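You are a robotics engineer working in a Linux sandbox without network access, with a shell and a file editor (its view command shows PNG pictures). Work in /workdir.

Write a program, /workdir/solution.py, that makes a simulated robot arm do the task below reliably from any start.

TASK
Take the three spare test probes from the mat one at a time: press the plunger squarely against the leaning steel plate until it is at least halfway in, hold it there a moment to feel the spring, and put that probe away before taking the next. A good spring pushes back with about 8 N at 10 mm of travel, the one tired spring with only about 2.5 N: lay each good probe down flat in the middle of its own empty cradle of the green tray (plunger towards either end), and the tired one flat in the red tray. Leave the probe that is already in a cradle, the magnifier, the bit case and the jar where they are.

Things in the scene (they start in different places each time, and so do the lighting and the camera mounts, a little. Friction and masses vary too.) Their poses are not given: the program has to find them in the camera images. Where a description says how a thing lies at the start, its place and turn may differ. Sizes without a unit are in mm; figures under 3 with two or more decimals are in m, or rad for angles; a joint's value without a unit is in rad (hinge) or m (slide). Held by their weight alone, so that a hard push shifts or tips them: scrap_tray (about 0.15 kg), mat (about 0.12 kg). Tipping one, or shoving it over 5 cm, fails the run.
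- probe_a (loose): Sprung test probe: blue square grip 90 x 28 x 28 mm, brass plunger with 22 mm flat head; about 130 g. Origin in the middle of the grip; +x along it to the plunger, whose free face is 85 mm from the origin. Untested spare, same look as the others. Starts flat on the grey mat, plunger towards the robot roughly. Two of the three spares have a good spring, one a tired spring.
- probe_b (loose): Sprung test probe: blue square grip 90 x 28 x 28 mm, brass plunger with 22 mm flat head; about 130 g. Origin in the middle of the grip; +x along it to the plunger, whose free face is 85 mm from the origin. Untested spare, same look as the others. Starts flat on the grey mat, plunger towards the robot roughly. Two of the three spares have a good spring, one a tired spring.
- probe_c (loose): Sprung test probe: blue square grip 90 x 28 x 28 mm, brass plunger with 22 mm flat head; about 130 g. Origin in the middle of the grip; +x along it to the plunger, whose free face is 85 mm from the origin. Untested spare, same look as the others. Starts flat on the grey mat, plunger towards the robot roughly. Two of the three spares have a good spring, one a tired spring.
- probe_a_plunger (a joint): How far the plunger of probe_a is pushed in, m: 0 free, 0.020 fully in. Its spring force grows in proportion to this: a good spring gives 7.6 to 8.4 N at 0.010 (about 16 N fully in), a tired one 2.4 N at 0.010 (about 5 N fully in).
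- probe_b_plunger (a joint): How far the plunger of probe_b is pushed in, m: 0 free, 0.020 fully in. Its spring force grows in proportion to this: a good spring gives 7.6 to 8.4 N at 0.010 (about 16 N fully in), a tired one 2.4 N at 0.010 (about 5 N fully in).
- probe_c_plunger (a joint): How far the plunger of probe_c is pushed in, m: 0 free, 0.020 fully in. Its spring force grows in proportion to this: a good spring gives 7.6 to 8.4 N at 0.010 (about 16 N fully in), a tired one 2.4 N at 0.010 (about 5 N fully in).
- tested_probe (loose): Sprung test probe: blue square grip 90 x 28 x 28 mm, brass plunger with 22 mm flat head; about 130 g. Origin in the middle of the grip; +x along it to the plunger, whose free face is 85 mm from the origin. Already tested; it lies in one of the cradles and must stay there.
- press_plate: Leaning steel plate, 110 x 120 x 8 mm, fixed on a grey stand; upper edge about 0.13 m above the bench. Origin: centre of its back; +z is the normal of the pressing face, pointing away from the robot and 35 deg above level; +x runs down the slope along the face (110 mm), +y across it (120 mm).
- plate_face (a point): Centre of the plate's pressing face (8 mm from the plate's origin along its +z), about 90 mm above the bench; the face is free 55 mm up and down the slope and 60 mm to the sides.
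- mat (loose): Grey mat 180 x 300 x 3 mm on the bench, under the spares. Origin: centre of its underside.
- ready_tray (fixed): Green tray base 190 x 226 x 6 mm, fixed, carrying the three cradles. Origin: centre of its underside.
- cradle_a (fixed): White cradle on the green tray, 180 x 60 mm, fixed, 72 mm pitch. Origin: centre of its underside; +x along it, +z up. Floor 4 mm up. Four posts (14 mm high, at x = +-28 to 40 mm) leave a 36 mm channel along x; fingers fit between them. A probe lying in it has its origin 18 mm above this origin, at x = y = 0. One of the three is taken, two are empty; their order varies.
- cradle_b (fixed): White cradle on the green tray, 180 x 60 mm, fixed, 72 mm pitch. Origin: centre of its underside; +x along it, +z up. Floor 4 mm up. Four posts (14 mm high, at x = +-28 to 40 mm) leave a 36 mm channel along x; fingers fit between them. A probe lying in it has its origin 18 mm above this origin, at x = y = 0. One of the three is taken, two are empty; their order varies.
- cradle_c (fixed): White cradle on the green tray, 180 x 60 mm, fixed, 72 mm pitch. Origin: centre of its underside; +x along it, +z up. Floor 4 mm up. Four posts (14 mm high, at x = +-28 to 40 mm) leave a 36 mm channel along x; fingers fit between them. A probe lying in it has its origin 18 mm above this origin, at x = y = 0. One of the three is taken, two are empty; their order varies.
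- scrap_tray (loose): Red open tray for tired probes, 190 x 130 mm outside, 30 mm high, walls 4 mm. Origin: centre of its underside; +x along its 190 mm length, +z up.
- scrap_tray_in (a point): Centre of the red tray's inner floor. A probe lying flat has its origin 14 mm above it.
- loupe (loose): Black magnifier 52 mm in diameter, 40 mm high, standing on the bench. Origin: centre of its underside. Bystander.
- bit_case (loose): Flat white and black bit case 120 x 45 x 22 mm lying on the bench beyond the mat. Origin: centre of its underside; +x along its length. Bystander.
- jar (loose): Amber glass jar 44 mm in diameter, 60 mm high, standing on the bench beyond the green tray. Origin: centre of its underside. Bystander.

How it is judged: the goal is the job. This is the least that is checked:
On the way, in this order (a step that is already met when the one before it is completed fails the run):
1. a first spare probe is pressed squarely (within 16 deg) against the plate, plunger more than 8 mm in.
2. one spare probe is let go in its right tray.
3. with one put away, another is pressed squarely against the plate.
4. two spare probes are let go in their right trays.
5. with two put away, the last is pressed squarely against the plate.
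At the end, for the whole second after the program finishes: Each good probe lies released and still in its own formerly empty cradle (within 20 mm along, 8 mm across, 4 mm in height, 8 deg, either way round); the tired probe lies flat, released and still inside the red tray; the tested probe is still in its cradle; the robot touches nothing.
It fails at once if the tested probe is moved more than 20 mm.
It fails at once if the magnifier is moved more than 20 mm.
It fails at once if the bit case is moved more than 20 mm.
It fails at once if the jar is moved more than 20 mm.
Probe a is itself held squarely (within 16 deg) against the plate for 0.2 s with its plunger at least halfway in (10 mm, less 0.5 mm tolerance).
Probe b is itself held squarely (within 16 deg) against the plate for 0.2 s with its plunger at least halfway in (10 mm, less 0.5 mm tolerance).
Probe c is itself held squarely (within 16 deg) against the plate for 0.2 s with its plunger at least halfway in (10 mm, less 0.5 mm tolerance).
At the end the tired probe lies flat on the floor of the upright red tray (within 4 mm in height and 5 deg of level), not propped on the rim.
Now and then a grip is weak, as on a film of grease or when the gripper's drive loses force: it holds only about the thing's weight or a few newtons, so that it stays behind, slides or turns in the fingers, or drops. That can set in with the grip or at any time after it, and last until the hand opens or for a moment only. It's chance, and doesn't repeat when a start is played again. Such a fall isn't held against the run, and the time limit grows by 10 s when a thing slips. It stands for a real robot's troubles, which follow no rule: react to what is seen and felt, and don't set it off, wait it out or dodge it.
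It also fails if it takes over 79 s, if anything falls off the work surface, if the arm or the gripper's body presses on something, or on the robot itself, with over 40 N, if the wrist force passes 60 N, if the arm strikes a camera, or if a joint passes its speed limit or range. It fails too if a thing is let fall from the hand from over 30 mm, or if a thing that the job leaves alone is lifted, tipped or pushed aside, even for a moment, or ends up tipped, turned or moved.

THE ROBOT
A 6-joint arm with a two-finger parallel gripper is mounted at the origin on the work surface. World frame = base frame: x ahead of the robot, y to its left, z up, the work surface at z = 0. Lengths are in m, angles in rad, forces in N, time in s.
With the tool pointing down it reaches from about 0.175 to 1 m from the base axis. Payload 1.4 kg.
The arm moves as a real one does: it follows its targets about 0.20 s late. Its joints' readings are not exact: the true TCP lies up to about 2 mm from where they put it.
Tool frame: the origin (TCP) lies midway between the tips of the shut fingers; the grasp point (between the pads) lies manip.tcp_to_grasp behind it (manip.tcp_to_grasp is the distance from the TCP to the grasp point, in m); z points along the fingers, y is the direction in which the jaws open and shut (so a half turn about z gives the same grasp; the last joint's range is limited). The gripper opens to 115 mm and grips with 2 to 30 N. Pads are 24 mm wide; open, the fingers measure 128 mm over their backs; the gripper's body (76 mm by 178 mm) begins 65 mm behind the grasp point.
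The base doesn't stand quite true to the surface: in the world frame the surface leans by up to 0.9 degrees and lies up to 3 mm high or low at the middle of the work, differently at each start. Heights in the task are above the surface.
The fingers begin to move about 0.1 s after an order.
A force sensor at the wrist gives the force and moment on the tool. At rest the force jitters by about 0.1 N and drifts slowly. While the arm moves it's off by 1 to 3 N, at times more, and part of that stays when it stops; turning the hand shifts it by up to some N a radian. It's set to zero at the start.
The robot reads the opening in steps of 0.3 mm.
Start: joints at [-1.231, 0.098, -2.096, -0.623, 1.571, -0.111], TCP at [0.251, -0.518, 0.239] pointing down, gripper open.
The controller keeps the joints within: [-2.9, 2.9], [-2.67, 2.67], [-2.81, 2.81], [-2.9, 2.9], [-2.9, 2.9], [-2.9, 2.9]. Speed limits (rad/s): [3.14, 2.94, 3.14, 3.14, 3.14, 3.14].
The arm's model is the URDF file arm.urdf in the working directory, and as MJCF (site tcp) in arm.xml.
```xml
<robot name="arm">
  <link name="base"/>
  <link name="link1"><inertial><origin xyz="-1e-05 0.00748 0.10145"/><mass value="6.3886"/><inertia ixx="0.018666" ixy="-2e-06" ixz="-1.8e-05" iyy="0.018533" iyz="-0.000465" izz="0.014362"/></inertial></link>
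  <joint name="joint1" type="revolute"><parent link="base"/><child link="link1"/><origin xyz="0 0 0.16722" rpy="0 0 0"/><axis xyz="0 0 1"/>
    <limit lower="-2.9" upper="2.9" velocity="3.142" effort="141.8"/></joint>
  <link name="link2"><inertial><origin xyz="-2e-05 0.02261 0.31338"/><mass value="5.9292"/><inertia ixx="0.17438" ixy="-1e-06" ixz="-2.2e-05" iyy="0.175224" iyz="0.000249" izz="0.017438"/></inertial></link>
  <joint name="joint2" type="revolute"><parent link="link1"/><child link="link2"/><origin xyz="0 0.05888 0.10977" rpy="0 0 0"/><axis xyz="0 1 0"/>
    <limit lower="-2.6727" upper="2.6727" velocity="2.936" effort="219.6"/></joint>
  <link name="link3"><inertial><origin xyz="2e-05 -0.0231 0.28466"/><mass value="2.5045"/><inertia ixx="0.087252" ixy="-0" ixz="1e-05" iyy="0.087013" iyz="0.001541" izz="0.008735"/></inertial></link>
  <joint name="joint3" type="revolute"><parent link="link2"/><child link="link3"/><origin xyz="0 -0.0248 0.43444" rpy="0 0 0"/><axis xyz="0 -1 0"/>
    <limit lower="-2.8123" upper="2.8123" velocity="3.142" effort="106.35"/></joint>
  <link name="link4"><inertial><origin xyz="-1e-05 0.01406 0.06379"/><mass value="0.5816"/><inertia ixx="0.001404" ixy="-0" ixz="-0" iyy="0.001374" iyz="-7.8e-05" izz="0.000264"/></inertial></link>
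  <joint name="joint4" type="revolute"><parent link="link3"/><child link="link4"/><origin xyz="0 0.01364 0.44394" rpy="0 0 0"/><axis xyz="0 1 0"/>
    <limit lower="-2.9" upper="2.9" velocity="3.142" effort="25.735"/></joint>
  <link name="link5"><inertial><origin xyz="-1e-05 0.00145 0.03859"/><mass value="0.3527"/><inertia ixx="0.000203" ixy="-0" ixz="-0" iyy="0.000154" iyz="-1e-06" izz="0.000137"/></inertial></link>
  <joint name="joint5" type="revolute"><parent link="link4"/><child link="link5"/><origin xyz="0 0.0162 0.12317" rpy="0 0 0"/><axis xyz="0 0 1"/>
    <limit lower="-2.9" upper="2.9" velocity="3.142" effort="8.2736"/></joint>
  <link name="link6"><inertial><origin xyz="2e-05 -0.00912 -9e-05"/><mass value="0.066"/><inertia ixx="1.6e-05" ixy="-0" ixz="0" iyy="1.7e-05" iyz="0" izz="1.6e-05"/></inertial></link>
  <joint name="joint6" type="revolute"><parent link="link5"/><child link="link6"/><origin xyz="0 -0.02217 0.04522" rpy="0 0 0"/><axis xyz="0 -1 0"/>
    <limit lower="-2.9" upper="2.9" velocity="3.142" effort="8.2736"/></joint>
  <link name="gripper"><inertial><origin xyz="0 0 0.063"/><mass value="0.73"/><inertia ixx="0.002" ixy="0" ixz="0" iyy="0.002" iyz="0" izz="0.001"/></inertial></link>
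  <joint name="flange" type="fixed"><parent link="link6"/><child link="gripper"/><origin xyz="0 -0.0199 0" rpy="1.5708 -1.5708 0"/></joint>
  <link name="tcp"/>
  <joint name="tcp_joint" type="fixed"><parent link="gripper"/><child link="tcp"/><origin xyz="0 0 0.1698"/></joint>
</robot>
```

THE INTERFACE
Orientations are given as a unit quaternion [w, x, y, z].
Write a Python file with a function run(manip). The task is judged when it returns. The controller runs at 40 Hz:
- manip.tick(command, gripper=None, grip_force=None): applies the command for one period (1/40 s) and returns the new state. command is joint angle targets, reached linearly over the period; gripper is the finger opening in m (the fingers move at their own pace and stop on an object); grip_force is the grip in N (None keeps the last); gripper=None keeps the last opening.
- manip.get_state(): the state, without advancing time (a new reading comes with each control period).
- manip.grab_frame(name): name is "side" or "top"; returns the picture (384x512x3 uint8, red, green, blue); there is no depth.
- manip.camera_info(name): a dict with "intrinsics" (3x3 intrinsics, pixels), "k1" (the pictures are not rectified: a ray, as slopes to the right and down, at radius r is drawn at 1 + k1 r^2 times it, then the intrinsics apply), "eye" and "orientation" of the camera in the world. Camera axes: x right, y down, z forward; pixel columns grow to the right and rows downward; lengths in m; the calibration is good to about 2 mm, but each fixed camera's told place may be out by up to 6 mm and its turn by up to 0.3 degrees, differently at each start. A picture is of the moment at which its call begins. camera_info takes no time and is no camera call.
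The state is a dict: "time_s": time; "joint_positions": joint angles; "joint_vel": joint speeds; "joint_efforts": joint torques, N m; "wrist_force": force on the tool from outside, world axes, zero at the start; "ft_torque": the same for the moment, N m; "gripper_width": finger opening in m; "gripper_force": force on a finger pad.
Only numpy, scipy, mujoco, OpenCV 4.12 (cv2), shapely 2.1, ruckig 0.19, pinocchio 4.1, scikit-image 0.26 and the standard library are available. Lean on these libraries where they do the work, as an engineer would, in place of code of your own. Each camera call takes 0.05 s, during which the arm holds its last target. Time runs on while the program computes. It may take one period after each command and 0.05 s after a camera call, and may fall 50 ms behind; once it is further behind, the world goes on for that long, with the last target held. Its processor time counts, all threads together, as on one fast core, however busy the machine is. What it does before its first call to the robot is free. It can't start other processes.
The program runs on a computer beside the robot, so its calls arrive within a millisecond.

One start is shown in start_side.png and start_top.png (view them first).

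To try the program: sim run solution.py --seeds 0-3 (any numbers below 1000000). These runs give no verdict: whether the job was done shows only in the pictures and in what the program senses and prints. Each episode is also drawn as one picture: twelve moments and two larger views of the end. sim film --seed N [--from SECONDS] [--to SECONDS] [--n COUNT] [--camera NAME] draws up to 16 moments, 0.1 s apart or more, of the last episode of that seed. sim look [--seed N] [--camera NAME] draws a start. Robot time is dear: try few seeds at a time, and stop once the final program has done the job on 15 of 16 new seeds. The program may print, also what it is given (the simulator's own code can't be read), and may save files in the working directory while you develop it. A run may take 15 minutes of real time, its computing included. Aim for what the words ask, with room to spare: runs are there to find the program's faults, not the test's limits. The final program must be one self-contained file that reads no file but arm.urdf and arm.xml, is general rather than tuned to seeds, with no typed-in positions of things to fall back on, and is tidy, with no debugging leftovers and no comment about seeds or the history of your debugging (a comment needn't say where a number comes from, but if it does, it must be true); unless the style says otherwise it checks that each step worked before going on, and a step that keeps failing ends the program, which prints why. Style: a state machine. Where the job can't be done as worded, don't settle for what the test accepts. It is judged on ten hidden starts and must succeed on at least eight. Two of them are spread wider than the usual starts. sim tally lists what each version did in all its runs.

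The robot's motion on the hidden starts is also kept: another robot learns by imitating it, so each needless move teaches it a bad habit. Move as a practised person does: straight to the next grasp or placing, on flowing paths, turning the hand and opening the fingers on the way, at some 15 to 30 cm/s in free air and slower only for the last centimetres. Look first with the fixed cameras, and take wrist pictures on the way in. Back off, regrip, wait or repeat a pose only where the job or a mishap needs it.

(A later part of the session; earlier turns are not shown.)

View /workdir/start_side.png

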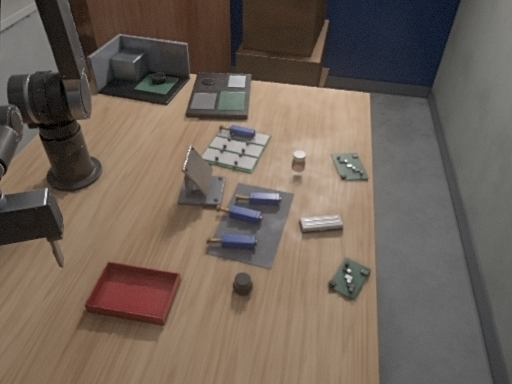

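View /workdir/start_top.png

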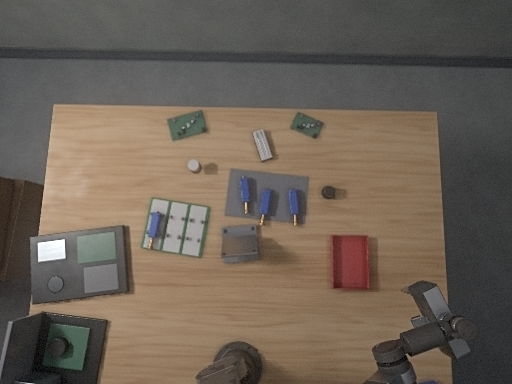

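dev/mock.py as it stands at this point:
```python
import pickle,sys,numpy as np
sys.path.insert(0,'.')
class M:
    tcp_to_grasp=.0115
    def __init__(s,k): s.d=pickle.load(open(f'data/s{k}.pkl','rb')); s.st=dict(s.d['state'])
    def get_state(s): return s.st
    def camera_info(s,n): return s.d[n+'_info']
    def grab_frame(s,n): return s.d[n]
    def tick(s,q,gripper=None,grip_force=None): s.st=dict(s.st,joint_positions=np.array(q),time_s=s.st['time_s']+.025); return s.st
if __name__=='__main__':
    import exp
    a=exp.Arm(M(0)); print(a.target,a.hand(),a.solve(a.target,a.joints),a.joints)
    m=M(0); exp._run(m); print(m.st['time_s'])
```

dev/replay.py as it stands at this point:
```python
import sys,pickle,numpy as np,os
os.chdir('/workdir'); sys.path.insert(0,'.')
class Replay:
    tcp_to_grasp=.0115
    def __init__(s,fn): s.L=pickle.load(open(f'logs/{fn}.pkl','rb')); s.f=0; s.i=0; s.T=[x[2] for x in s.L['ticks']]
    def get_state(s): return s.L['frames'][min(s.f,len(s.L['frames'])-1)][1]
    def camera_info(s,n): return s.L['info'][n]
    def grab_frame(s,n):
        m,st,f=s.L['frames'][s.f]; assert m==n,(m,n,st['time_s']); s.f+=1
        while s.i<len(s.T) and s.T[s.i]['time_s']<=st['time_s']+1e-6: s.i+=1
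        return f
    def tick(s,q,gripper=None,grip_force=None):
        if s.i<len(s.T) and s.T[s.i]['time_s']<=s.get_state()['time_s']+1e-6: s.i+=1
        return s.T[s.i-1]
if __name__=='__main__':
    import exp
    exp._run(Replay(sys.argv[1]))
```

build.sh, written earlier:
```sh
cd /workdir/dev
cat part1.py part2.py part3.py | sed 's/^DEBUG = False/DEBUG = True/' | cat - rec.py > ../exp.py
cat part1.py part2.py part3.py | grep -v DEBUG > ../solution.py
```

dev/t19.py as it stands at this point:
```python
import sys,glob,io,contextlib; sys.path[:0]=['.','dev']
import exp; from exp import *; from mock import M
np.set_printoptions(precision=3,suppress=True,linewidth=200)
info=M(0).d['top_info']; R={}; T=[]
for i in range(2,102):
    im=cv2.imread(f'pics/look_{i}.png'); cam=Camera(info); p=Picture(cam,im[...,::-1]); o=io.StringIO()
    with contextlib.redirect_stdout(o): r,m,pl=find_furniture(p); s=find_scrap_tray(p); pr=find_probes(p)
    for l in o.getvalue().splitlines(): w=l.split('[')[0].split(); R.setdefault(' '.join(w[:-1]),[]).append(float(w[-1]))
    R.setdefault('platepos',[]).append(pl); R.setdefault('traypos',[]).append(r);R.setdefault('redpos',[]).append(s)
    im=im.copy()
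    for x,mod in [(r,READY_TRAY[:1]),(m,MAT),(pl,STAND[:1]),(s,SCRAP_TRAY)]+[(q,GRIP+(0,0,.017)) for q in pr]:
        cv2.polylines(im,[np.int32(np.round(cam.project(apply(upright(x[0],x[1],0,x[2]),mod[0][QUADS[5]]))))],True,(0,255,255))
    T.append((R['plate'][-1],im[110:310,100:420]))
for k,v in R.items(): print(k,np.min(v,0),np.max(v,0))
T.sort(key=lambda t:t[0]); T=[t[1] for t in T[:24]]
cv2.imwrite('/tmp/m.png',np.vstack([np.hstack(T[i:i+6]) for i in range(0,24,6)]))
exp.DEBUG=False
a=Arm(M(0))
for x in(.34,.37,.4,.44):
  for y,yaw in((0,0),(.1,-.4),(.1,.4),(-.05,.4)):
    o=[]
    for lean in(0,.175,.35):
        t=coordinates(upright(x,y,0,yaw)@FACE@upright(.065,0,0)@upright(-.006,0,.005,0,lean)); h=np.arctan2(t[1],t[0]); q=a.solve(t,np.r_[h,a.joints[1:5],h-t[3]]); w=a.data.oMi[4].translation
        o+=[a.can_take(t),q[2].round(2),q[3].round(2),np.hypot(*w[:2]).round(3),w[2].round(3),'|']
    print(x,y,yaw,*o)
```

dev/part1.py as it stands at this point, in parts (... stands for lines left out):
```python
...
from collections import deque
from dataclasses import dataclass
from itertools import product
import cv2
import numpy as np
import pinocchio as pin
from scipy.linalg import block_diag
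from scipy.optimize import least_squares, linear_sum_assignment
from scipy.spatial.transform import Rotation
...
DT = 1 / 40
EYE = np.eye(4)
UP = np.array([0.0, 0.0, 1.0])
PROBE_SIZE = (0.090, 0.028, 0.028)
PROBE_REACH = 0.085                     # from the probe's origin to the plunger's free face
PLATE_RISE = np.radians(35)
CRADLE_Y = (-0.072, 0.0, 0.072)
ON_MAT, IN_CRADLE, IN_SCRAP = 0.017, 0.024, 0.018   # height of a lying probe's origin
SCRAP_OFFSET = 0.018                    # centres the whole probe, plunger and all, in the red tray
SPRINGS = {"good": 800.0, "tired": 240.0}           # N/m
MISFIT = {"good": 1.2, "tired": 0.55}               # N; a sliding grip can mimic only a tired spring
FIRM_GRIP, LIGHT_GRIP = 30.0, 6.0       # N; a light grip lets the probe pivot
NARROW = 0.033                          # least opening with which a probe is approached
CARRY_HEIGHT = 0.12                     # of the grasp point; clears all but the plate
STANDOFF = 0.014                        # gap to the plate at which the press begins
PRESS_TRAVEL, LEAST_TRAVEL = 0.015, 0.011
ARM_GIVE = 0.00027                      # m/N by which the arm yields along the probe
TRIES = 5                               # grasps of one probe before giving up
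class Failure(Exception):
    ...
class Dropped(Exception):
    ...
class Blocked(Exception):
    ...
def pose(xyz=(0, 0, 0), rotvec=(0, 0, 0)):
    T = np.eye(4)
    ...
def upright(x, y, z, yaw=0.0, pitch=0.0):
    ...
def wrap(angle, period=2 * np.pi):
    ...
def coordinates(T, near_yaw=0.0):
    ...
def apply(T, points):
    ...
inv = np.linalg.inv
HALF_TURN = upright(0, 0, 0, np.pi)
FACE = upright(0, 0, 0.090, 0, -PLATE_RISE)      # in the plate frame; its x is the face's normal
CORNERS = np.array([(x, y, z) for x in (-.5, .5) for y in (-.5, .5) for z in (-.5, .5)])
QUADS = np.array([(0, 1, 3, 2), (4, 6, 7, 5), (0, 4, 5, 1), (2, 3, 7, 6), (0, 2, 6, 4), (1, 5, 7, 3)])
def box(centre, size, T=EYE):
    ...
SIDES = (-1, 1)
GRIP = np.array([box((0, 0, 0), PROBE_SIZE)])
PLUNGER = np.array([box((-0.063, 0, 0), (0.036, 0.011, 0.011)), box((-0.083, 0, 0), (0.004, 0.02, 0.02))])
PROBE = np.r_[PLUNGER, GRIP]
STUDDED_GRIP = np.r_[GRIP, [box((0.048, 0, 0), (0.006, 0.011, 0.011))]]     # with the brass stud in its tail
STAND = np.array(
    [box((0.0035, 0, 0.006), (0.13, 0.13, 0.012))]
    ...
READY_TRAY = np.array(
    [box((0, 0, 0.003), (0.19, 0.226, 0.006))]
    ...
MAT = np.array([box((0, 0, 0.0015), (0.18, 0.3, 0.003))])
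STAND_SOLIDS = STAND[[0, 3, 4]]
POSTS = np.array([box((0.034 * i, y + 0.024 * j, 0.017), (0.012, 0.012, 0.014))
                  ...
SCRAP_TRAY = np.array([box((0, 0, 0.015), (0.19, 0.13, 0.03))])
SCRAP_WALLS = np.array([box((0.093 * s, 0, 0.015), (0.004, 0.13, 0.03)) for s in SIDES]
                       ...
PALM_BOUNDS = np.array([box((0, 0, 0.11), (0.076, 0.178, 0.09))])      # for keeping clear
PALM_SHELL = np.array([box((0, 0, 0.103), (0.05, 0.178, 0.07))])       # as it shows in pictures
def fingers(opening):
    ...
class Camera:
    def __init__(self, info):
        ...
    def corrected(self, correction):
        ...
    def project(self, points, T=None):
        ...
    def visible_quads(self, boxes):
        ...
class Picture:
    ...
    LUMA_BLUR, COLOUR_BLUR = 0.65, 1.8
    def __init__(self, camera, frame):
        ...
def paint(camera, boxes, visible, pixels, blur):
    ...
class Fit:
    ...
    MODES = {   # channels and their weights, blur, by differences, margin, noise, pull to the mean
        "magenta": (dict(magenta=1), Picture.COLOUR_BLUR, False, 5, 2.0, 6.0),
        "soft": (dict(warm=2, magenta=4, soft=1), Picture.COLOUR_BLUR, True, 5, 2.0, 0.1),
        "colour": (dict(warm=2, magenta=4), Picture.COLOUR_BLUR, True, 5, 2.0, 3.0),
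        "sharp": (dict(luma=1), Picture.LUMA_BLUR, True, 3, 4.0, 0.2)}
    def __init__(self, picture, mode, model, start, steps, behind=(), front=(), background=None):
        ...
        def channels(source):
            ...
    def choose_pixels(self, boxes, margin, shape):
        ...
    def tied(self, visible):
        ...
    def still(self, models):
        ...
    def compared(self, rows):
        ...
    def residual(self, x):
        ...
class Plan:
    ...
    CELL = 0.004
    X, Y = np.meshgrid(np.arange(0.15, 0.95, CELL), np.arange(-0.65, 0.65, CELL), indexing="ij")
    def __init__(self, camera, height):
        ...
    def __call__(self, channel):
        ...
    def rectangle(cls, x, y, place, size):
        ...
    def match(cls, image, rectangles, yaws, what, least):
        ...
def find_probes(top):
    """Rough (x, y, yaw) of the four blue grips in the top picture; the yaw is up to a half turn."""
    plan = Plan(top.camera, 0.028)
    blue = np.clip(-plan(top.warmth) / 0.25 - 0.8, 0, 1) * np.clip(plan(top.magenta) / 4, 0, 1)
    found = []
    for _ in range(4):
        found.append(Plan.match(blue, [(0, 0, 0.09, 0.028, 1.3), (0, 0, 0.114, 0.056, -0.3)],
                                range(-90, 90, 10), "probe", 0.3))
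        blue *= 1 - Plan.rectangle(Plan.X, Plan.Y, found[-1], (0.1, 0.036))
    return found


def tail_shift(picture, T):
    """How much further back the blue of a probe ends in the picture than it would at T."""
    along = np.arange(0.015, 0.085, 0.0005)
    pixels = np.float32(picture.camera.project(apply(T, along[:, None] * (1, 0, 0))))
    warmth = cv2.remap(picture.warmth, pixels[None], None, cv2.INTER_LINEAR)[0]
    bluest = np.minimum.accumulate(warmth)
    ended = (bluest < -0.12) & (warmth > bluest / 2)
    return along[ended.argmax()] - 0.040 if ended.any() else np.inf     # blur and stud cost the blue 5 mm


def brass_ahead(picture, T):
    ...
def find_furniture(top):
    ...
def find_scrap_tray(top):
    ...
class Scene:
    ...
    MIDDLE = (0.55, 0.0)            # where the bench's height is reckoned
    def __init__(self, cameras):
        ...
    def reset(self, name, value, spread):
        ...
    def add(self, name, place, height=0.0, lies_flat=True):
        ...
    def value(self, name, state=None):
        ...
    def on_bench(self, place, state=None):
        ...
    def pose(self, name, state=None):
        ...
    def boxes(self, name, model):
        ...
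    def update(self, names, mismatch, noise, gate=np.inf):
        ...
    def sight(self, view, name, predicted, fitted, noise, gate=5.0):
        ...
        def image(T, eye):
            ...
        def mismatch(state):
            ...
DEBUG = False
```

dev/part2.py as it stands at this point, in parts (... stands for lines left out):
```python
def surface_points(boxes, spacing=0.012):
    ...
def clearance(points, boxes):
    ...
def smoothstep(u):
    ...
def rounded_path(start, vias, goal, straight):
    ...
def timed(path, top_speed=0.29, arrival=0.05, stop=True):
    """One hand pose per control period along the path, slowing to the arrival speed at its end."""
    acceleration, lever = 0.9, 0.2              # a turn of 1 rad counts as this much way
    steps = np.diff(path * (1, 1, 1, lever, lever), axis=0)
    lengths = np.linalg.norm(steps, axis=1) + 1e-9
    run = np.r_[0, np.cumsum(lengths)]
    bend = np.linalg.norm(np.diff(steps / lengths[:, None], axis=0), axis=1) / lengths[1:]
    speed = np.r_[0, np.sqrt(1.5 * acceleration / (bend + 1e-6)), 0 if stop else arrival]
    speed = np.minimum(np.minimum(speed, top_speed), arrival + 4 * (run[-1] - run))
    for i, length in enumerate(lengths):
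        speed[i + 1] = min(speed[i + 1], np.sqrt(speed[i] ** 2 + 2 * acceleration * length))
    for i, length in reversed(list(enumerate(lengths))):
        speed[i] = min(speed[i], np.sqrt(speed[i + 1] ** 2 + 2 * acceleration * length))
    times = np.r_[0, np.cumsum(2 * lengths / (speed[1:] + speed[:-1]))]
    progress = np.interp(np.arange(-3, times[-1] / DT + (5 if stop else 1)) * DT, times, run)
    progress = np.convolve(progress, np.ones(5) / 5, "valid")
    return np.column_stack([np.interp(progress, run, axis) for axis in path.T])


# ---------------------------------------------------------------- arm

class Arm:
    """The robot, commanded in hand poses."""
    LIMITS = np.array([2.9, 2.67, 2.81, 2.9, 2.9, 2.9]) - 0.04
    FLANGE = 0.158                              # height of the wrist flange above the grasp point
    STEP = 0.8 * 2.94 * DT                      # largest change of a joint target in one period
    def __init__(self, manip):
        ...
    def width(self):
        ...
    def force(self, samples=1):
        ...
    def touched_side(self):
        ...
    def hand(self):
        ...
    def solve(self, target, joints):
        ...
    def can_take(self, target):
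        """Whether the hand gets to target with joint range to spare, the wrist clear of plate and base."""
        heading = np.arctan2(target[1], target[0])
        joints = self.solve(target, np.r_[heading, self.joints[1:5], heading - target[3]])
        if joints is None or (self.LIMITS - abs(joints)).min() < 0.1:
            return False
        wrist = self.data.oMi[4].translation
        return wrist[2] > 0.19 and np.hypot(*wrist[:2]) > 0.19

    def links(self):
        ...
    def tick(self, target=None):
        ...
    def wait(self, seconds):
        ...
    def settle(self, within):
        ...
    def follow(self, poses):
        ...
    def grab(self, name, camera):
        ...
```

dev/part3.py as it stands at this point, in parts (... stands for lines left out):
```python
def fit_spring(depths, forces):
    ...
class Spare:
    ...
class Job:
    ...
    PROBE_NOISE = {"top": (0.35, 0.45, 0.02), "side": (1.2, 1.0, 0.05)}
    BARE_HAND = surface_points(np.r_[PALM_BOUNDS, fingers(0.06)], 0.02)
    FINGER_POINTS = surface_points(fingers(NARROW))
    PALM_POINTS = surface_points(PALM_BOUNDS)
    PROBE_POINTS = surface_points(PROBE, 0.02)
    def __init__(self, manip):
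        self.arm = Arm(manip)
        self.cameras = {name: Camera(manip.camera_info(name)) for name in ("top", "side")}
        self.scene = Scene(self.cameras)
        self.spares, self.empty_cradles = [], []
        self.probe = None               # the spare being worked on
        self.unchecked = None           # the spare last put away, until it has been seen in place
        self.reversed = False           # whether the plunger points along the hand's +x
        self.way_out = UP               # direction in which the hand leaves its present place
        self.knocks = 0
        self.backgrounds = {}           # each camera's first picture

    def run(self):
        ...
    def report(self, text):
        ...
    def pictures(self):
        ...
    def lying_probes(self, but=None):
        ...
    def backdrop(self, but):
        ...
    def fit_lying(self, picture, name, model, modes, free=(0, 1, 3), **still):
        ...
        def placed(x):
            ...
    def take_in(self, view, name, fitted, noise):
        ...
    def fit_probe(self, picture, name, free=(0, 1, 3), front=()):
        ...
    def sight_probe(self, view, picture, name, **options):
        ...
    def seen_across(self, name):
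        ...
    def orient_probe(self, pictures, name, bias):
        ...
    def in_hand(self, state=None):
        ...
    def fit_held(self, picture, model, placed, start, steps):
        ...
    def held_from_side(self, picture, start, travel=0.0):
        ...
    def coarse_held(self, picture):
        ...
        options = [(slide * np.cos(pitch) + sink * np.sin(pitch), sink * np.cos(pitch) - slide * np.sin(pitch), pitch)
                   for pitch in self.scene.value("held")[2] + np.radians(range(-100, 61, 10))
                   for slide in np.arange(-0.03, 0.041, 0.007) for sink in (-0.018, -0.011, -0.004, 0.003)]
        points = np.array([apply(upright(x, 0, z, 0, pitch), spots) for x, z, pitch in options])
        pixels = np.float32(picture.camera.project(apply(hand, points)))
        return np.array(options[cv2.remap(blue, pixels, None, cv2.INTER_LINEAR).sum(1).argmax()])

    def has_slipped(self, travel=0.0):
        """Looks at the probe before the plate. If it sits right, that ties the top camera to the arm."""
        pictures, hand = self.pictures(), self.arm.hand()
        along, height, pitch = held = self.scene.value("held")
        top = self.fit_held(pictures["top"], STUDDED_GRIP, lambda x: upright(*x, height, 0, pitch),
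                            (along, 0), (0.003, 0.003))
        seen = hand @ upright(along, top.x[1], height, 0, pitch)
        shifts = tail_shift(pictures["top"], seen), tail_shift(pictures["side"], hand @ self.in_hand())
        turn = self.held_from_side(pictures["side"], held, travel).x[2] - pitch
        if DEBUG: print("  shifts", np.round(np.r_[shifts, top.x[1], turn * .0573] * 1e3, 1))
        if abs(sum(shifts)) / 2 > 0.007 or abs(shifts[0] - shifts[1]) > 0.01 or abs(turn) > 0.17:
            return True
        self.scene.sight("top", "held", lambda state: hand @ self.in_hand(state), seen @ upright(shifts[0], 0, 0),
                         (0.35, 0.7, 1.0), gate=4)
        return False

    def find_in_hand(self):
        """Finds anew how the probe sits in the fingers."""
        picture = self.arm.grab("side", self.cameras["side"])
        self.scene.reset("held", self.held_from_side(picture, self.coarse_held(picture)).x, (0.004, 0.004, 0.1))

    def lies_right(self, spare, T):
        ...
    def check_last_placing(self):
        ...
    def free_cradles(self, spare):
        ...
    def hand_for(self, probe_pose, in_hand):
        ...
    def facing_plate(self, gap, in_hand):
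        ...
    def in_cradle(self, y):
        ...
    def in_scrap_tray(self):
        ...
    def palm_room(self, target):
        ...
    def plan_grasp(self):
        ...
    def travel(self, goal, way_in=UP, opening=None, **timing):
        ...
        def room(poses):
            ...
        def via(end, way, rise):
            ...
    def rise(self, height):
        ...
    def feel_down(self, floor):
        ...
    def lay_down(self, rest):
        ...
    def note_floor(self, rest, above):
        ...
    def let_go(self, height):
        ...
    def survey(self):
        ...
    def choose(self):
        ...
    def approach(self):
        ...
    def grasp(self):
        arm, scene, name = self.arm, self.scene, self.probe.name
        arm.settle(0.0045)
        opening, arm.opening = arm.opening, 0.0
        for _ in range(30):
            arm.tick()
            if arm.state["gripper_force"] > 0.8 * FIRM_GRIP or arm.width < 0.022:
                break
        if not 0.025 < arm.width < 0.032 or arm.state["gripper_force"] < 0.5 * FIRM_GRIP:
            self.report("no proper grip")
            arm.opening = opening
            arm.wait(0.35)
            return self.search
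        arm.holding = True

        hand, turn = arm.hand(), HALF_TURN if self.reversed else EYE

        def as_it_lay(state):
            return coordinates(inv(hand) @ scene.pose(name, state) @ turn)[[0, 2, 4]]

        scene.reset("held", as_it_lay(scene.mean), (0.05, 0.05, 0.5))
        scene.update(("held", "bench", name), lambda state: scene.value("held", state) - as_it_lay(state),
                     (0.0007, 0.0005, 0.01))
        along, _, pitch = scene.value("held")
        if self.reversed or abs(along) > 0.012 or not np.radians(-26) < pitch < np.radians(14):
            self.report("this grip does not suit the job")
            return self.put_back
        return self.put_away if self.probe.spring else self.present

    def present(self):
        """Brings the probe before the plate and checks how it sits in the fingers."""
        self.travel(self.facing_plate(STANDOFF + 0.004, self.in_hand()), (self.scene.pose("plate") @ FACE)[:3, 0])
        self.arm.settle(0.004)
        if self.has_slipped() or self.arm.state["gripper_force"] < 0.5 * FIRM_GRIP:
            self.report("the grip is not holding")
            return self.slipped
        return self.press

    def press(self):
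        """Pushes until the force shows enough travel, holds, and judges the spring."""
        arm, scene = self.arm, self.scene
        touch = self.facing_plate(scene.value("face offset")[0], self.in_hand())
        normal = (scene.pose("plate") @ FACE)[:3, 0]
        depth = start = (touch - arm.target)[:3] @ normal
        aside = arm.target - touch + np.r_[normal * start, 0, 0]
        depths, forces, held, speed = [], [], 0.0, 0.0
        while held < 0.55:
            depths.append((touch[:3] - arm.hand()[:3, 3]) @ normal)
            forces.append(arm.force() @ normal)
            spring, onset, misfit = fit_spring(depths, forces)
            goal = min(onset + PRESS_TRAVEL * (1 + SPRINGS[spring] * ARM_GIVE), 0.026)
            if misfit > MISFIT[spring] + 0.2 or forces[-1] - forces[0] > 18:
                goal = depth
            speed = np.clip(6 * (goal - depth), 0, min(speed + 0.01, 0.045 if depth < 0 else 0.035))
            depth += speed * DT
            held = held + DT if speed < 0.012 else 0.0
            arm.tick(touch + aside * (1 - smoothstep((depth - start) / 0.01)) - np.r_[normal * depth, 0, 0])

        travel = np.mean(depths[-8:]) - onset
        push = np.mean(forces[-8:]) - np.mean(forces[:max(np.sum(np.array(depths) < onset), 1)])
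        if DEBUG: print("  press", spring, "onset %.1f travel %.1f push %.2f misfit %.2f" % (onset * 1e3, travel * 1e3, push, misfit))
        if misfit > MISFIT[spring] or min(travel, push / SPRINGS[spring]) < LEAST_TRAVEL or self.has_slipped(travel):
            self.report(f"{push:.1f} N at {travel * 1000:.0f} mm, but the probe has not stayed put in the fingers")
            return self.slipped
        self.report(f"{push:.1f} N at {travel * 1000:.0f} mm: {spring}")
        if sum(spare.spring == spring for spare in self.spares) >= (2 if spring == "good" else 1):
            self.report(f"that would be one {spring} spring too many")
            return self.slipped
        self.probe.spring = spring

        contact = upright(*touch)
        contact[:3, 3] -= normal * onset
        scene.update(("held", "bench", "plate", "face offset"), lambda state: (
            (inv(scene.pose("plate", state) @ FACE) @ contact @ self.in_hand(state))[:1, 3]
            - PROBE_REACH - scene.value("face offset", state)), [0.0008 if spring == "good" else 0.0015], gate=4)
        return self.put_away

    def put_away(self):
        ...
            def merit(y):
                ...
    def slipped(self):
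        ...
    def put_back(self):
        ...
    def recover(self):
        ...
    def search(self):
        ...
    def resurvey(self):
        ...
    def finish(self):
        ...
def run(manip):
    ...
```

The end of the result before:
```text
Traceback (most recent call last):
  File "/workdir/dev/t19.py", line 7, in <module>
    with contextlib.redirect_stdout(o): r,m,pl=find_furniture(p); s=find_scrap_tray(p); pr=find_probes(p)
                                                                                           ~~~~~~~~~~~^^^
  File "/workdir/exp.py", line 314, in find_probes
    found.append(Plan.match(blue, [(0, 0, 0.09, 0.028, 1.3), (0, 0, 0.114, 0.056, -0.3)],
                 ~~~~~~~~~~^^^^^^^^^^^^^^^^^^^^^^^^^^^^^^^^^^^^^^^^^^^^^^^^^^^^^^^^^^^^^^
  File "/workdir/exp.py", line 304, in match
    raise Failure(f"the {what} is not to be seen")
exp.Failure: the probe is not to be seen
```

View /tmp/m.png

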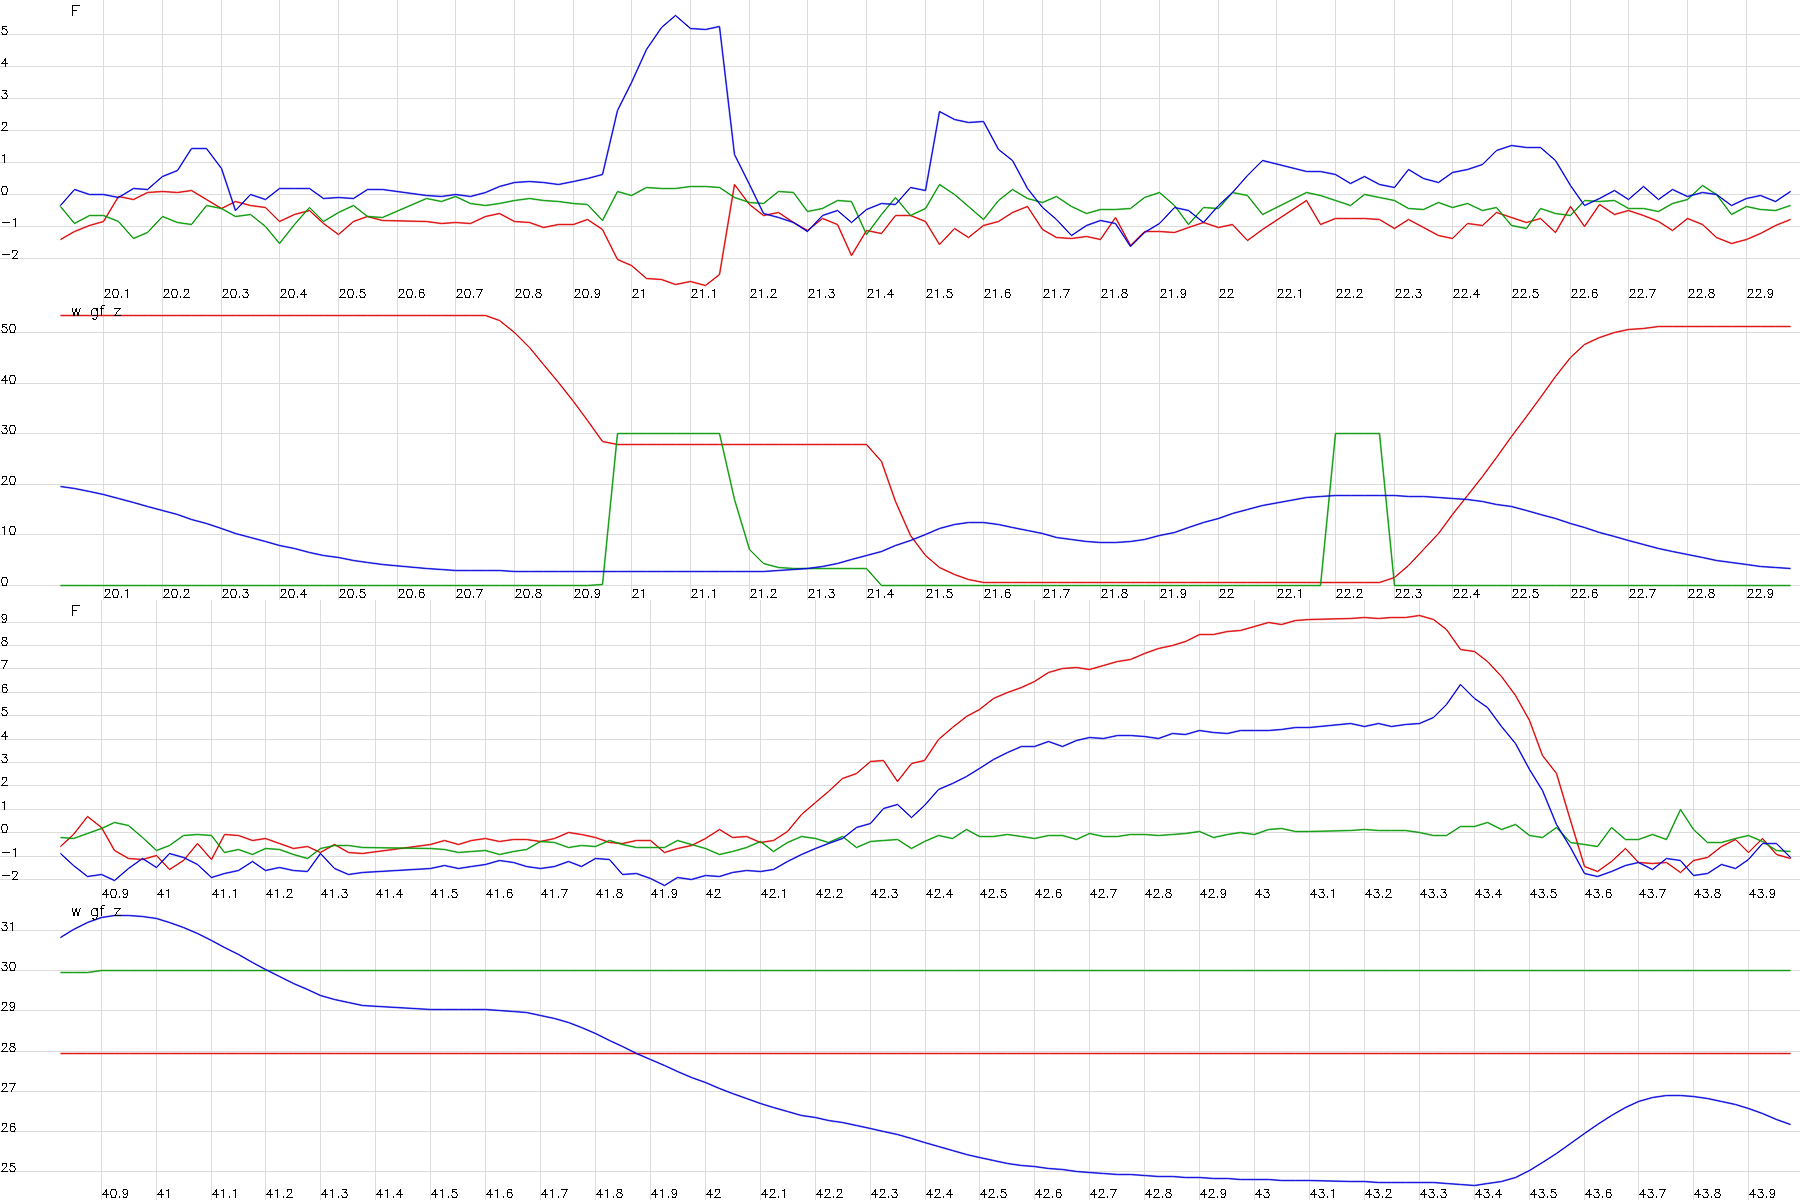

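```bash
cd /workdir; python3 - <<'E'
s=open('dev/t19.py').read()
s=s.replace("    with contextlib.redirect_stdout(o): r,m,pl=find_furniture(p); s=find_scrap_tray(p); pr=find_probes(p)\n","""    try:
      with contextlib.redirect_stdout(o): r,m,pl=find_furniture(p); s=find_scrap_tray(p); pr=find_probes(p)
    except Failure as e: print(i,e,o.getvalue()); T.append((-1,im[110:310,100:420])); continue
""").replace("T.append((R['plate'][-1],","T.append((min(R['plate'][-1],R['probe'][-1],R['mat'][-1]),")
open('dev/t19.py','w').write(s)
E
OMP_NUM_THREADS=1 python3 dev/t19.py
```

View /tmp/m.png

```text
19 the probe is not to be seen green tray 0.9 [0.566 0.298 0.087]
mat 0.92 [ 0.638 -0.042 -0.105]
plate 0.93 [ 0.442  0.03  -0.209]
red tray 0.95 [ 0.51  -0.314 -0.175]
probe 0.88 [ 0.626 -0.15  -0.175]
probe 0.86 [ 0.63  -0.042  0.175]
probe 0.81 [0.634 0.066 0.   ]
probe 0.14 [0.562 0.366 0.175]

22 the probe is not to be seen green tray 0.71 [0.558 0.17  0.   ]
mat 0.93 [ 0.674 -0.13  -0.209]
plate 0.87 [ 0.462 -0.042 -0.105]
red tray 0.92 [ 0.57  -0.474  0.   ]
probe 0.84 [ 0.698 -0.042 -0.349]
probe 0.83 [ 0.682 -0.246 -0.349]
probe 0.41 [ 0.694 -0.126  0.175]
probe 0.2 [ 0.554  0.17  -0.175]

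green tray 0.62 0.99
mat 0.87 0.96
plate 0.74 0.96
red tray 0.86 0.97
probe 0.3 0.93
platepos [ 0.37  -0.158 -0.314] [0.534 0.154 0.209]
traypos [ 0.41   0.162 -0.175] [0.682 0.342 0.175]
redpos [ 0.322 -0.506 -0.175] [ 0.566 -0.23   0.175]
0.34 0 0 False -2.81 -2.51 0.133 0.197 | False -2.81 -2.03 0.149 0.24 | False -2.76 -1.57 0.171 0.279 |
0.34 0.1 -0.4 False -2.76 -2.27 0.158 0.209 | False -2.77 -1.88 0.169 0.248 | False -2.73 -1.51 0.186 0.283 |
0.34 0.1 0.4 False -2.78 -2.42 0.145 0.2 | False -2.78 -1.97 0.162 0.242 | False -2.73 -1.55 0.185 0.28 |
0.34 -0.05 0.4 False -2.83 -2.16 0.134 0.225 | False -2.81 -1.78 0.151 0.259 | False -2.76 -1.44 0.174 0.289 |
0.37 0 0 False -2.74 -2.4 0.162 0.197 | False -2.74 -1.96 0.178 0.24 | False -2.69 -1.55 0.201 0.279 |
0.37 0.1 -0.4 False -2.7 -2.19 0.186 0.208 | False -2.7 -1.83 0.197 0.247 | True -2.66 -1.49 0.214 0.283 |
0.37 0.1 0.4 False -2.72 -2.32 0.174 0.2 | False -2.71 -1.91 0.19 0.242 | True -2.66 -1.52 0.214 0.28 |
0.37 -0.05 0.4 False -2.76 -2.1 0.163 0.221 | False -2.74 -1.75 0.181 0.257 | False -2.69 -1.44 0.203 0.288 |
0.4 0 0 False -2.68 -2.3 0.192 0.197 | True -2.67 -1.9 0.208 0.239 | True -2.62 -1.52 0.231 0.279 |
0.4 0.1 -0.4 True -2.64 -2.13 0.214 0.207 | True -2.63 -1.79 0.225 0.247 | True -2.59 -1.46 0.243 0.283 |
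0.4 0.1 0.4 True -2.66 -2.23 0.202 0.2 | True -2.64 -1.85 0.219 0.242 | True -2.59 -1.49 0.243 0.28 |
0.4 -0.05 0.4 False -2.69 -2.05 0.193 0.219 | True -2.67 -1.72 0.21 0.255 | True -2.62 -1.42 0.233 0.288 |
0.44 0 0 True -2.59 -2.2 0.231 0.196 | True -2.58 -1.84 0.247 0.239 | True -2.53 -1.48 0.27 0.279 |
0.44 0.1 -0.4 True -2.55 -2.05 0.251 0.206 | True -2.54 -1.73 0.263 0.247 | True -2.5 -1.43 0.282 0.283 |
0.44 0.1 0.4 True -2.57 -2.14 0.241 0.2 | True -2.55 -1.79 0.258 0.242 | True -2.5 -1.45 0.281 0.28 |
0.44 -0.05 0.4 True -2.6 -1.99 0.233 0.216 | True -2.57 -1.68 0.25 0.254 | True -2.52 -1.4 0.272 0.287 |
```

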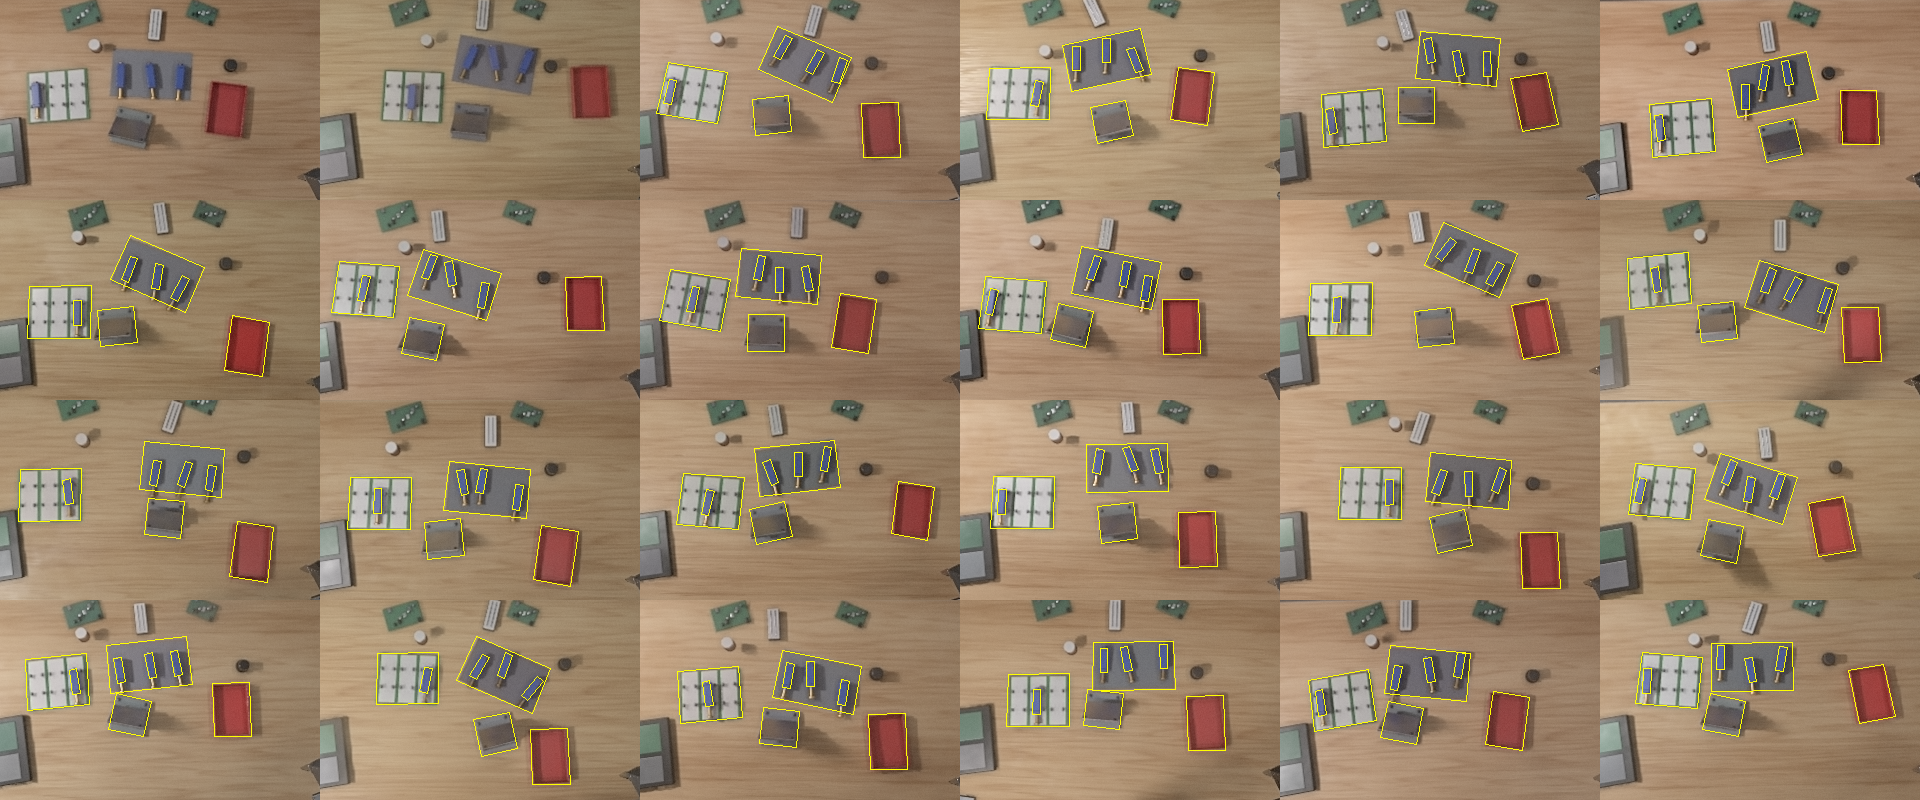

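```bash
cd /workdir/dev; python3 - <<'E'
s=open('part1.py').read()
s=s.replace('np.clip(-plan(top.warmth) / 0.25 - 0.8, 0, 1) * np.clip(plan(top.magenta) / 4, 0, 1)','np.clip(-plan(top.warmth) / 0.6, 0, 1) * np.clip(plan(top.magenta) / 4, 0, 1)')
s=s.replace('[(0, 0, 0.09, 0.028, 1.3), (0, 0, 0.114, 0.056, -0.3)],\n                                range(-90, 90, 10), "probe", 0.3))','[(0, 0, 0.09, 0.028, 1.5), (0, 0, 0.114, 0.056, -0.5)],\n                                range(-90, 90, 10), "probe", 0.1))')
s=s.replace('(0.1, 0.036))','(0.104, 0.04))')
s=s.replace("if ended.any() else np.inf     # blur","if ended.any() else -0.03     # blur")
open('part1.py','w').write(s)
s=open('part2.py').read()
s=s.replace('2.9, 2.9, 2.9]) - 0.04','2.9, 2.9, 2.9]) - 0.02').replace('np.hypot(*wrist[:2]) > 0.19','np.hypot(*wrist[:2]) > 0.17')
open('part2.py','w').write(s)
s=open('part3.py').read()
def rep(a,b,c):
    global s
    i=s.index(a); j=s.index(b,i); s=s[:i]+c+s[j:]
rep('    def has_slipped','    def find_in_hand','''    def has_slipped(self, tolerance, travel=0.0):
        """Looks whether the probe before the plate has slid or turned since the last look.

        Glare can fool one camera, so both must agree unless the turn is gross. A probe that sits
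        right ties the top camera to the arm.
        """
        pictures, hand = self.pictures(), self.arm.hand()
        along, height, pitch = held = self.scene.value("held")
        top = self.fit_held(pictures["top"], STUDDED_GRIP, lambda x: upright(*x, height, 0, pitch),
                            (along, 0), (0.003, 0.003))
        seen = hand @ upright(along, top.x[1], height, 0, pitch)
        shifts = np.array([tail_shift(pictures["top"], seen), tail_shift(pictures["side"], hand @ self.in_hand())])
        slides = abs(shifts - self.tail_shifts)
        turn = abs(self.held_from_side(pictures["side"], held, travel).x[2] - pitch)
        if DEBUG: print("  shifts", np.round(np.r_[shifts, slides, top.x[1], turn * .0573] * 1e3, 1))
        if slides.min() > tolerance or turn > (0.15 if abs(shifts[0]) > 0.004 else 0.28):
            return True
        if top.is_blue and abs(shifts[0]) < 0.008:
            self.scene.sight("top", "held", lambda state: hand @ self.in_hand(state), seen @ upright(shifts[0], 0, 0),
                             (0.35, 0.7, 1.0), gate=4)
        self.tail_shifts = [tail_shift(picture, hand @ self.in_hand()) for picture in pictures.values()]
        return False

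''')
s=s.replace('self.has_slipped() or','self.has_slipped(0.007) or').replace('''        if misfit > MISFIT[spring] or min(travel, push / SPRINGS[spring]) < LEAST_TRAVEL or self.has_slipped(travel):''','''        if (misfit > MISFIT[spring] or min(travel, push / SPRINGS[spring]) < LEAST_TRAVEL
                or self.has_slipped(0.005, travel)):''')
s=s.replace('        arm.holding = True\n','        arm.holding, self.tail_shifts = True, (0, 0)\n').replace('        self.knocks = 0\n','        self.tail_shifts = (0, 0)       # of the held probe at the last look, from the top and the side\n        self.knocks = 0\n')
open('part3.py','w').write(s)
E
sh build.sh; cd ..; sed -i '/^exp.DEBUG=False/,$d' dev/t19.py; cat >> dev/t19.py <<'E'
E
python3 - <<'E'
s=open('dev/t19.py').read()
s=s.replace("    R.setdefault('platepos'","""    plan=Plan(cam,.028); b=np.clip(-plan(p.warmth)/.6,0,1)*np.clip(plan(p.magenta)/4,0,1)
    for q in pr: b*=1-Plan.rectangle(Plan.X,Plan.Y,q,(.104,.04))
    o=io.StringIO()
    with contextlib.redirect_stdout(o): Plan.match(b,[(0,0,.09,.028,1.5),(0,0,.114,.056,-.5)],range(-90,90,10),'x',-1)
    R.setdefault('fifth',[]).append(float(o.getvalue().split()[1])); R.setdefault('margin',[]).append(R['probe'][-1]/R['fifth'][-1])
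    R.setdefault('platepos'""")
open('dev/t19.py','w').write(s)
E
OMP_NUM_THREADS=1 python3 dev/t19.py &
cat > dev/t20.py <<'E'
import sys; sys.path[:0]=['.','dev']
import exp; from exp import *; from mock import M
from replay import Replay
np.set_printoptions(precision=1,suppress=True,linewidth=200); exp.DEBUG=False
rng=np.random.default_rng(0)
# survey with extra camera error: relative geometry must stay the same
for k in range(10):
    res=[]
    for r in range(4):
        m=M(k)
        if r:
          for v in('top','side'):
            i=m.d[v+'_info']; u=rng.normal(size=(2,3)); u/=np.linalg.norm(u,axis=1,keepdims=True)
            i['eye']=i['eye']+u[0]*.006; i['orientation']=np.roll((Rotation.from_quat(np.roll(i['orientation'],-1))*Rotation.from_rotvec(u[1]*.005)).as_quat(),1)
        j=Job(m); ti=j.take_in; log=[]
        def t(view,name,f,n):
            ok=ti(view,name,f,n)
            if not ok: log.append((view,name))
            return ok
        j.take_in=t; j.survey(); res.append(np.r_[(inv(j.scene.pose('plate'))@j.scene.pose('green tray'))[:3,3],j.scene.value('bench')]*1e3)
        if log: print(k,r,log)
    print(k,np.ptp(res,axis=0))
E
OMP_NUM_THREADS=1 python3 dev/t20.py &
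cat > dev/t21.py <<'E'
from replay import *
import exp; from exp import *
exp.DEBUG=False; np.set_printoptions(precision=1,suppress=True,linewidth=200)
o=Job.has_slipped
def hs(s,tol,travel=0.):
    if not travel:
        m=s.arm.manip; f=m.f; P=s.pictures(); m.f=f; h=s.scene.value('held').copy(); out=[]
        for a in(.2,.28,.36,.5,-.28):
            x=np.r_[apply(upright(0,0,0,0,a),(h[0],0,h[1]))[[0,2]],h[2]+a]; T=s.arm.hand()@upright(x[0],0,x[1],0,x[2])
            out.append(np.r_[np.degrees(x[2]-s.held_from_side(P['side'],x).x[2]),[tail_shift(p,T)*1e3 for p in P.values()]])
        print(*out)
    return o(s,tol,travel)
Job.has_slipped=hs; Job.report=lambda s,t:None
for f in('0.7540','0.7657','0.7246'): exp._run(Replay(f))
E
OMP_NUM_THREADS=1 python3 dev/t21.py; wait
```

```text
[ 7.8 -3.   4.5] [12.3 -3.   5. ] [16.9 -3.   7. ] [24.4 -2.5 25.5] [-20.2   6.5   7.5]
[ 9.2 -4.   3. ] [13.8 -4.5  4.5] [18.4 -4.5  6.5] [26.3 -3.5 19. ] [-15.2   5.5   5. ]
[ 8.6 -1.5  9.5] [ 13.1  -1.5 -30. ] [17.8 -1.5 14. ] [25.8 -1.  34.5] [-10.1   7.5  11. ]
All three spares are tested and put away.
[10.3  1.5  0. ] [15.   1.   1.5] [19.7  1.  -1.5] [ 28.   2. -11.] [-4.6 12.5 37. ]
[10.4 -1.   0. ] [15.1 -1.  44.5] [ 19.8  -1.  -30. ] [ 15.   0. -30.] [-4.2  8.  36. ]
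[10.7 -2.5 42.5] [15.2 -2.5 44.5] [ 19.8  -2.5 -30. ] [ 14.4  -1.5 -30. ] [ -4.4   7.  -30. ]
All three spares are tested and put away.
[ 9.9 -2.  -2.5] [14.5 -2.  -2.5] [19.2 -2.5 -3.5] [ 0.3 -1.5 -7. ] [-9.9  8.  -4. ]
[10.7 -2.5 -2. ] [15.4 -2.5 -2.5] [20.1 -2.5 -3.5] [-5.3 -2.  -8. ] [-7.7  7.5  0. ]
[11. -2.  0.] [15.7 -2.  -1. ] [20.4 -2.  -3. ] [-4.6 -1.5 -7. ] [-7.3  8.   0.5]
All three spares are tested and put away.
green tray 0.62 0.99
mat 0.87 0.96
plate 0.74 0.96
red tray 0.86 0.97
probe 0.34 0.85
fifth 0.03 0.34
margin 2.117647058823529 21.0
platepos [ 0.37  -0.158 -0.314] [0.534 0.154 0.209]
traypos [ 0.41   0.162 -0.175] [0.682 0.342 0.175]
redpos [ 0.322 -0.506 -0.175] [ 0.57  -0.23   0.175]
0 [0.7 2.3 0.  0.7 6.8 5.8]
1 [1.1 1.4 0.  0.4 6.7 5. ]
2 [1.3 1.8 0.  0.5 5.5 5.5]
3 [1.5 0.6 0.  1.1 3.1 3.7]
4 [2.5 1.7 0.  0.8 4.5 4.1]
5 [0.9 0.9 0.  0.6 2.6 3.8]
6 [3.8 1.6 0.  0.6 3.3 6.8]
7 [1.1 1.3 0.  1.4 7.3 4.2]
8 [0.7 3.2 0.  0.4 8.7 6. ]
9 [2.1 1.4 0.  0.4 7.  2.9]
```

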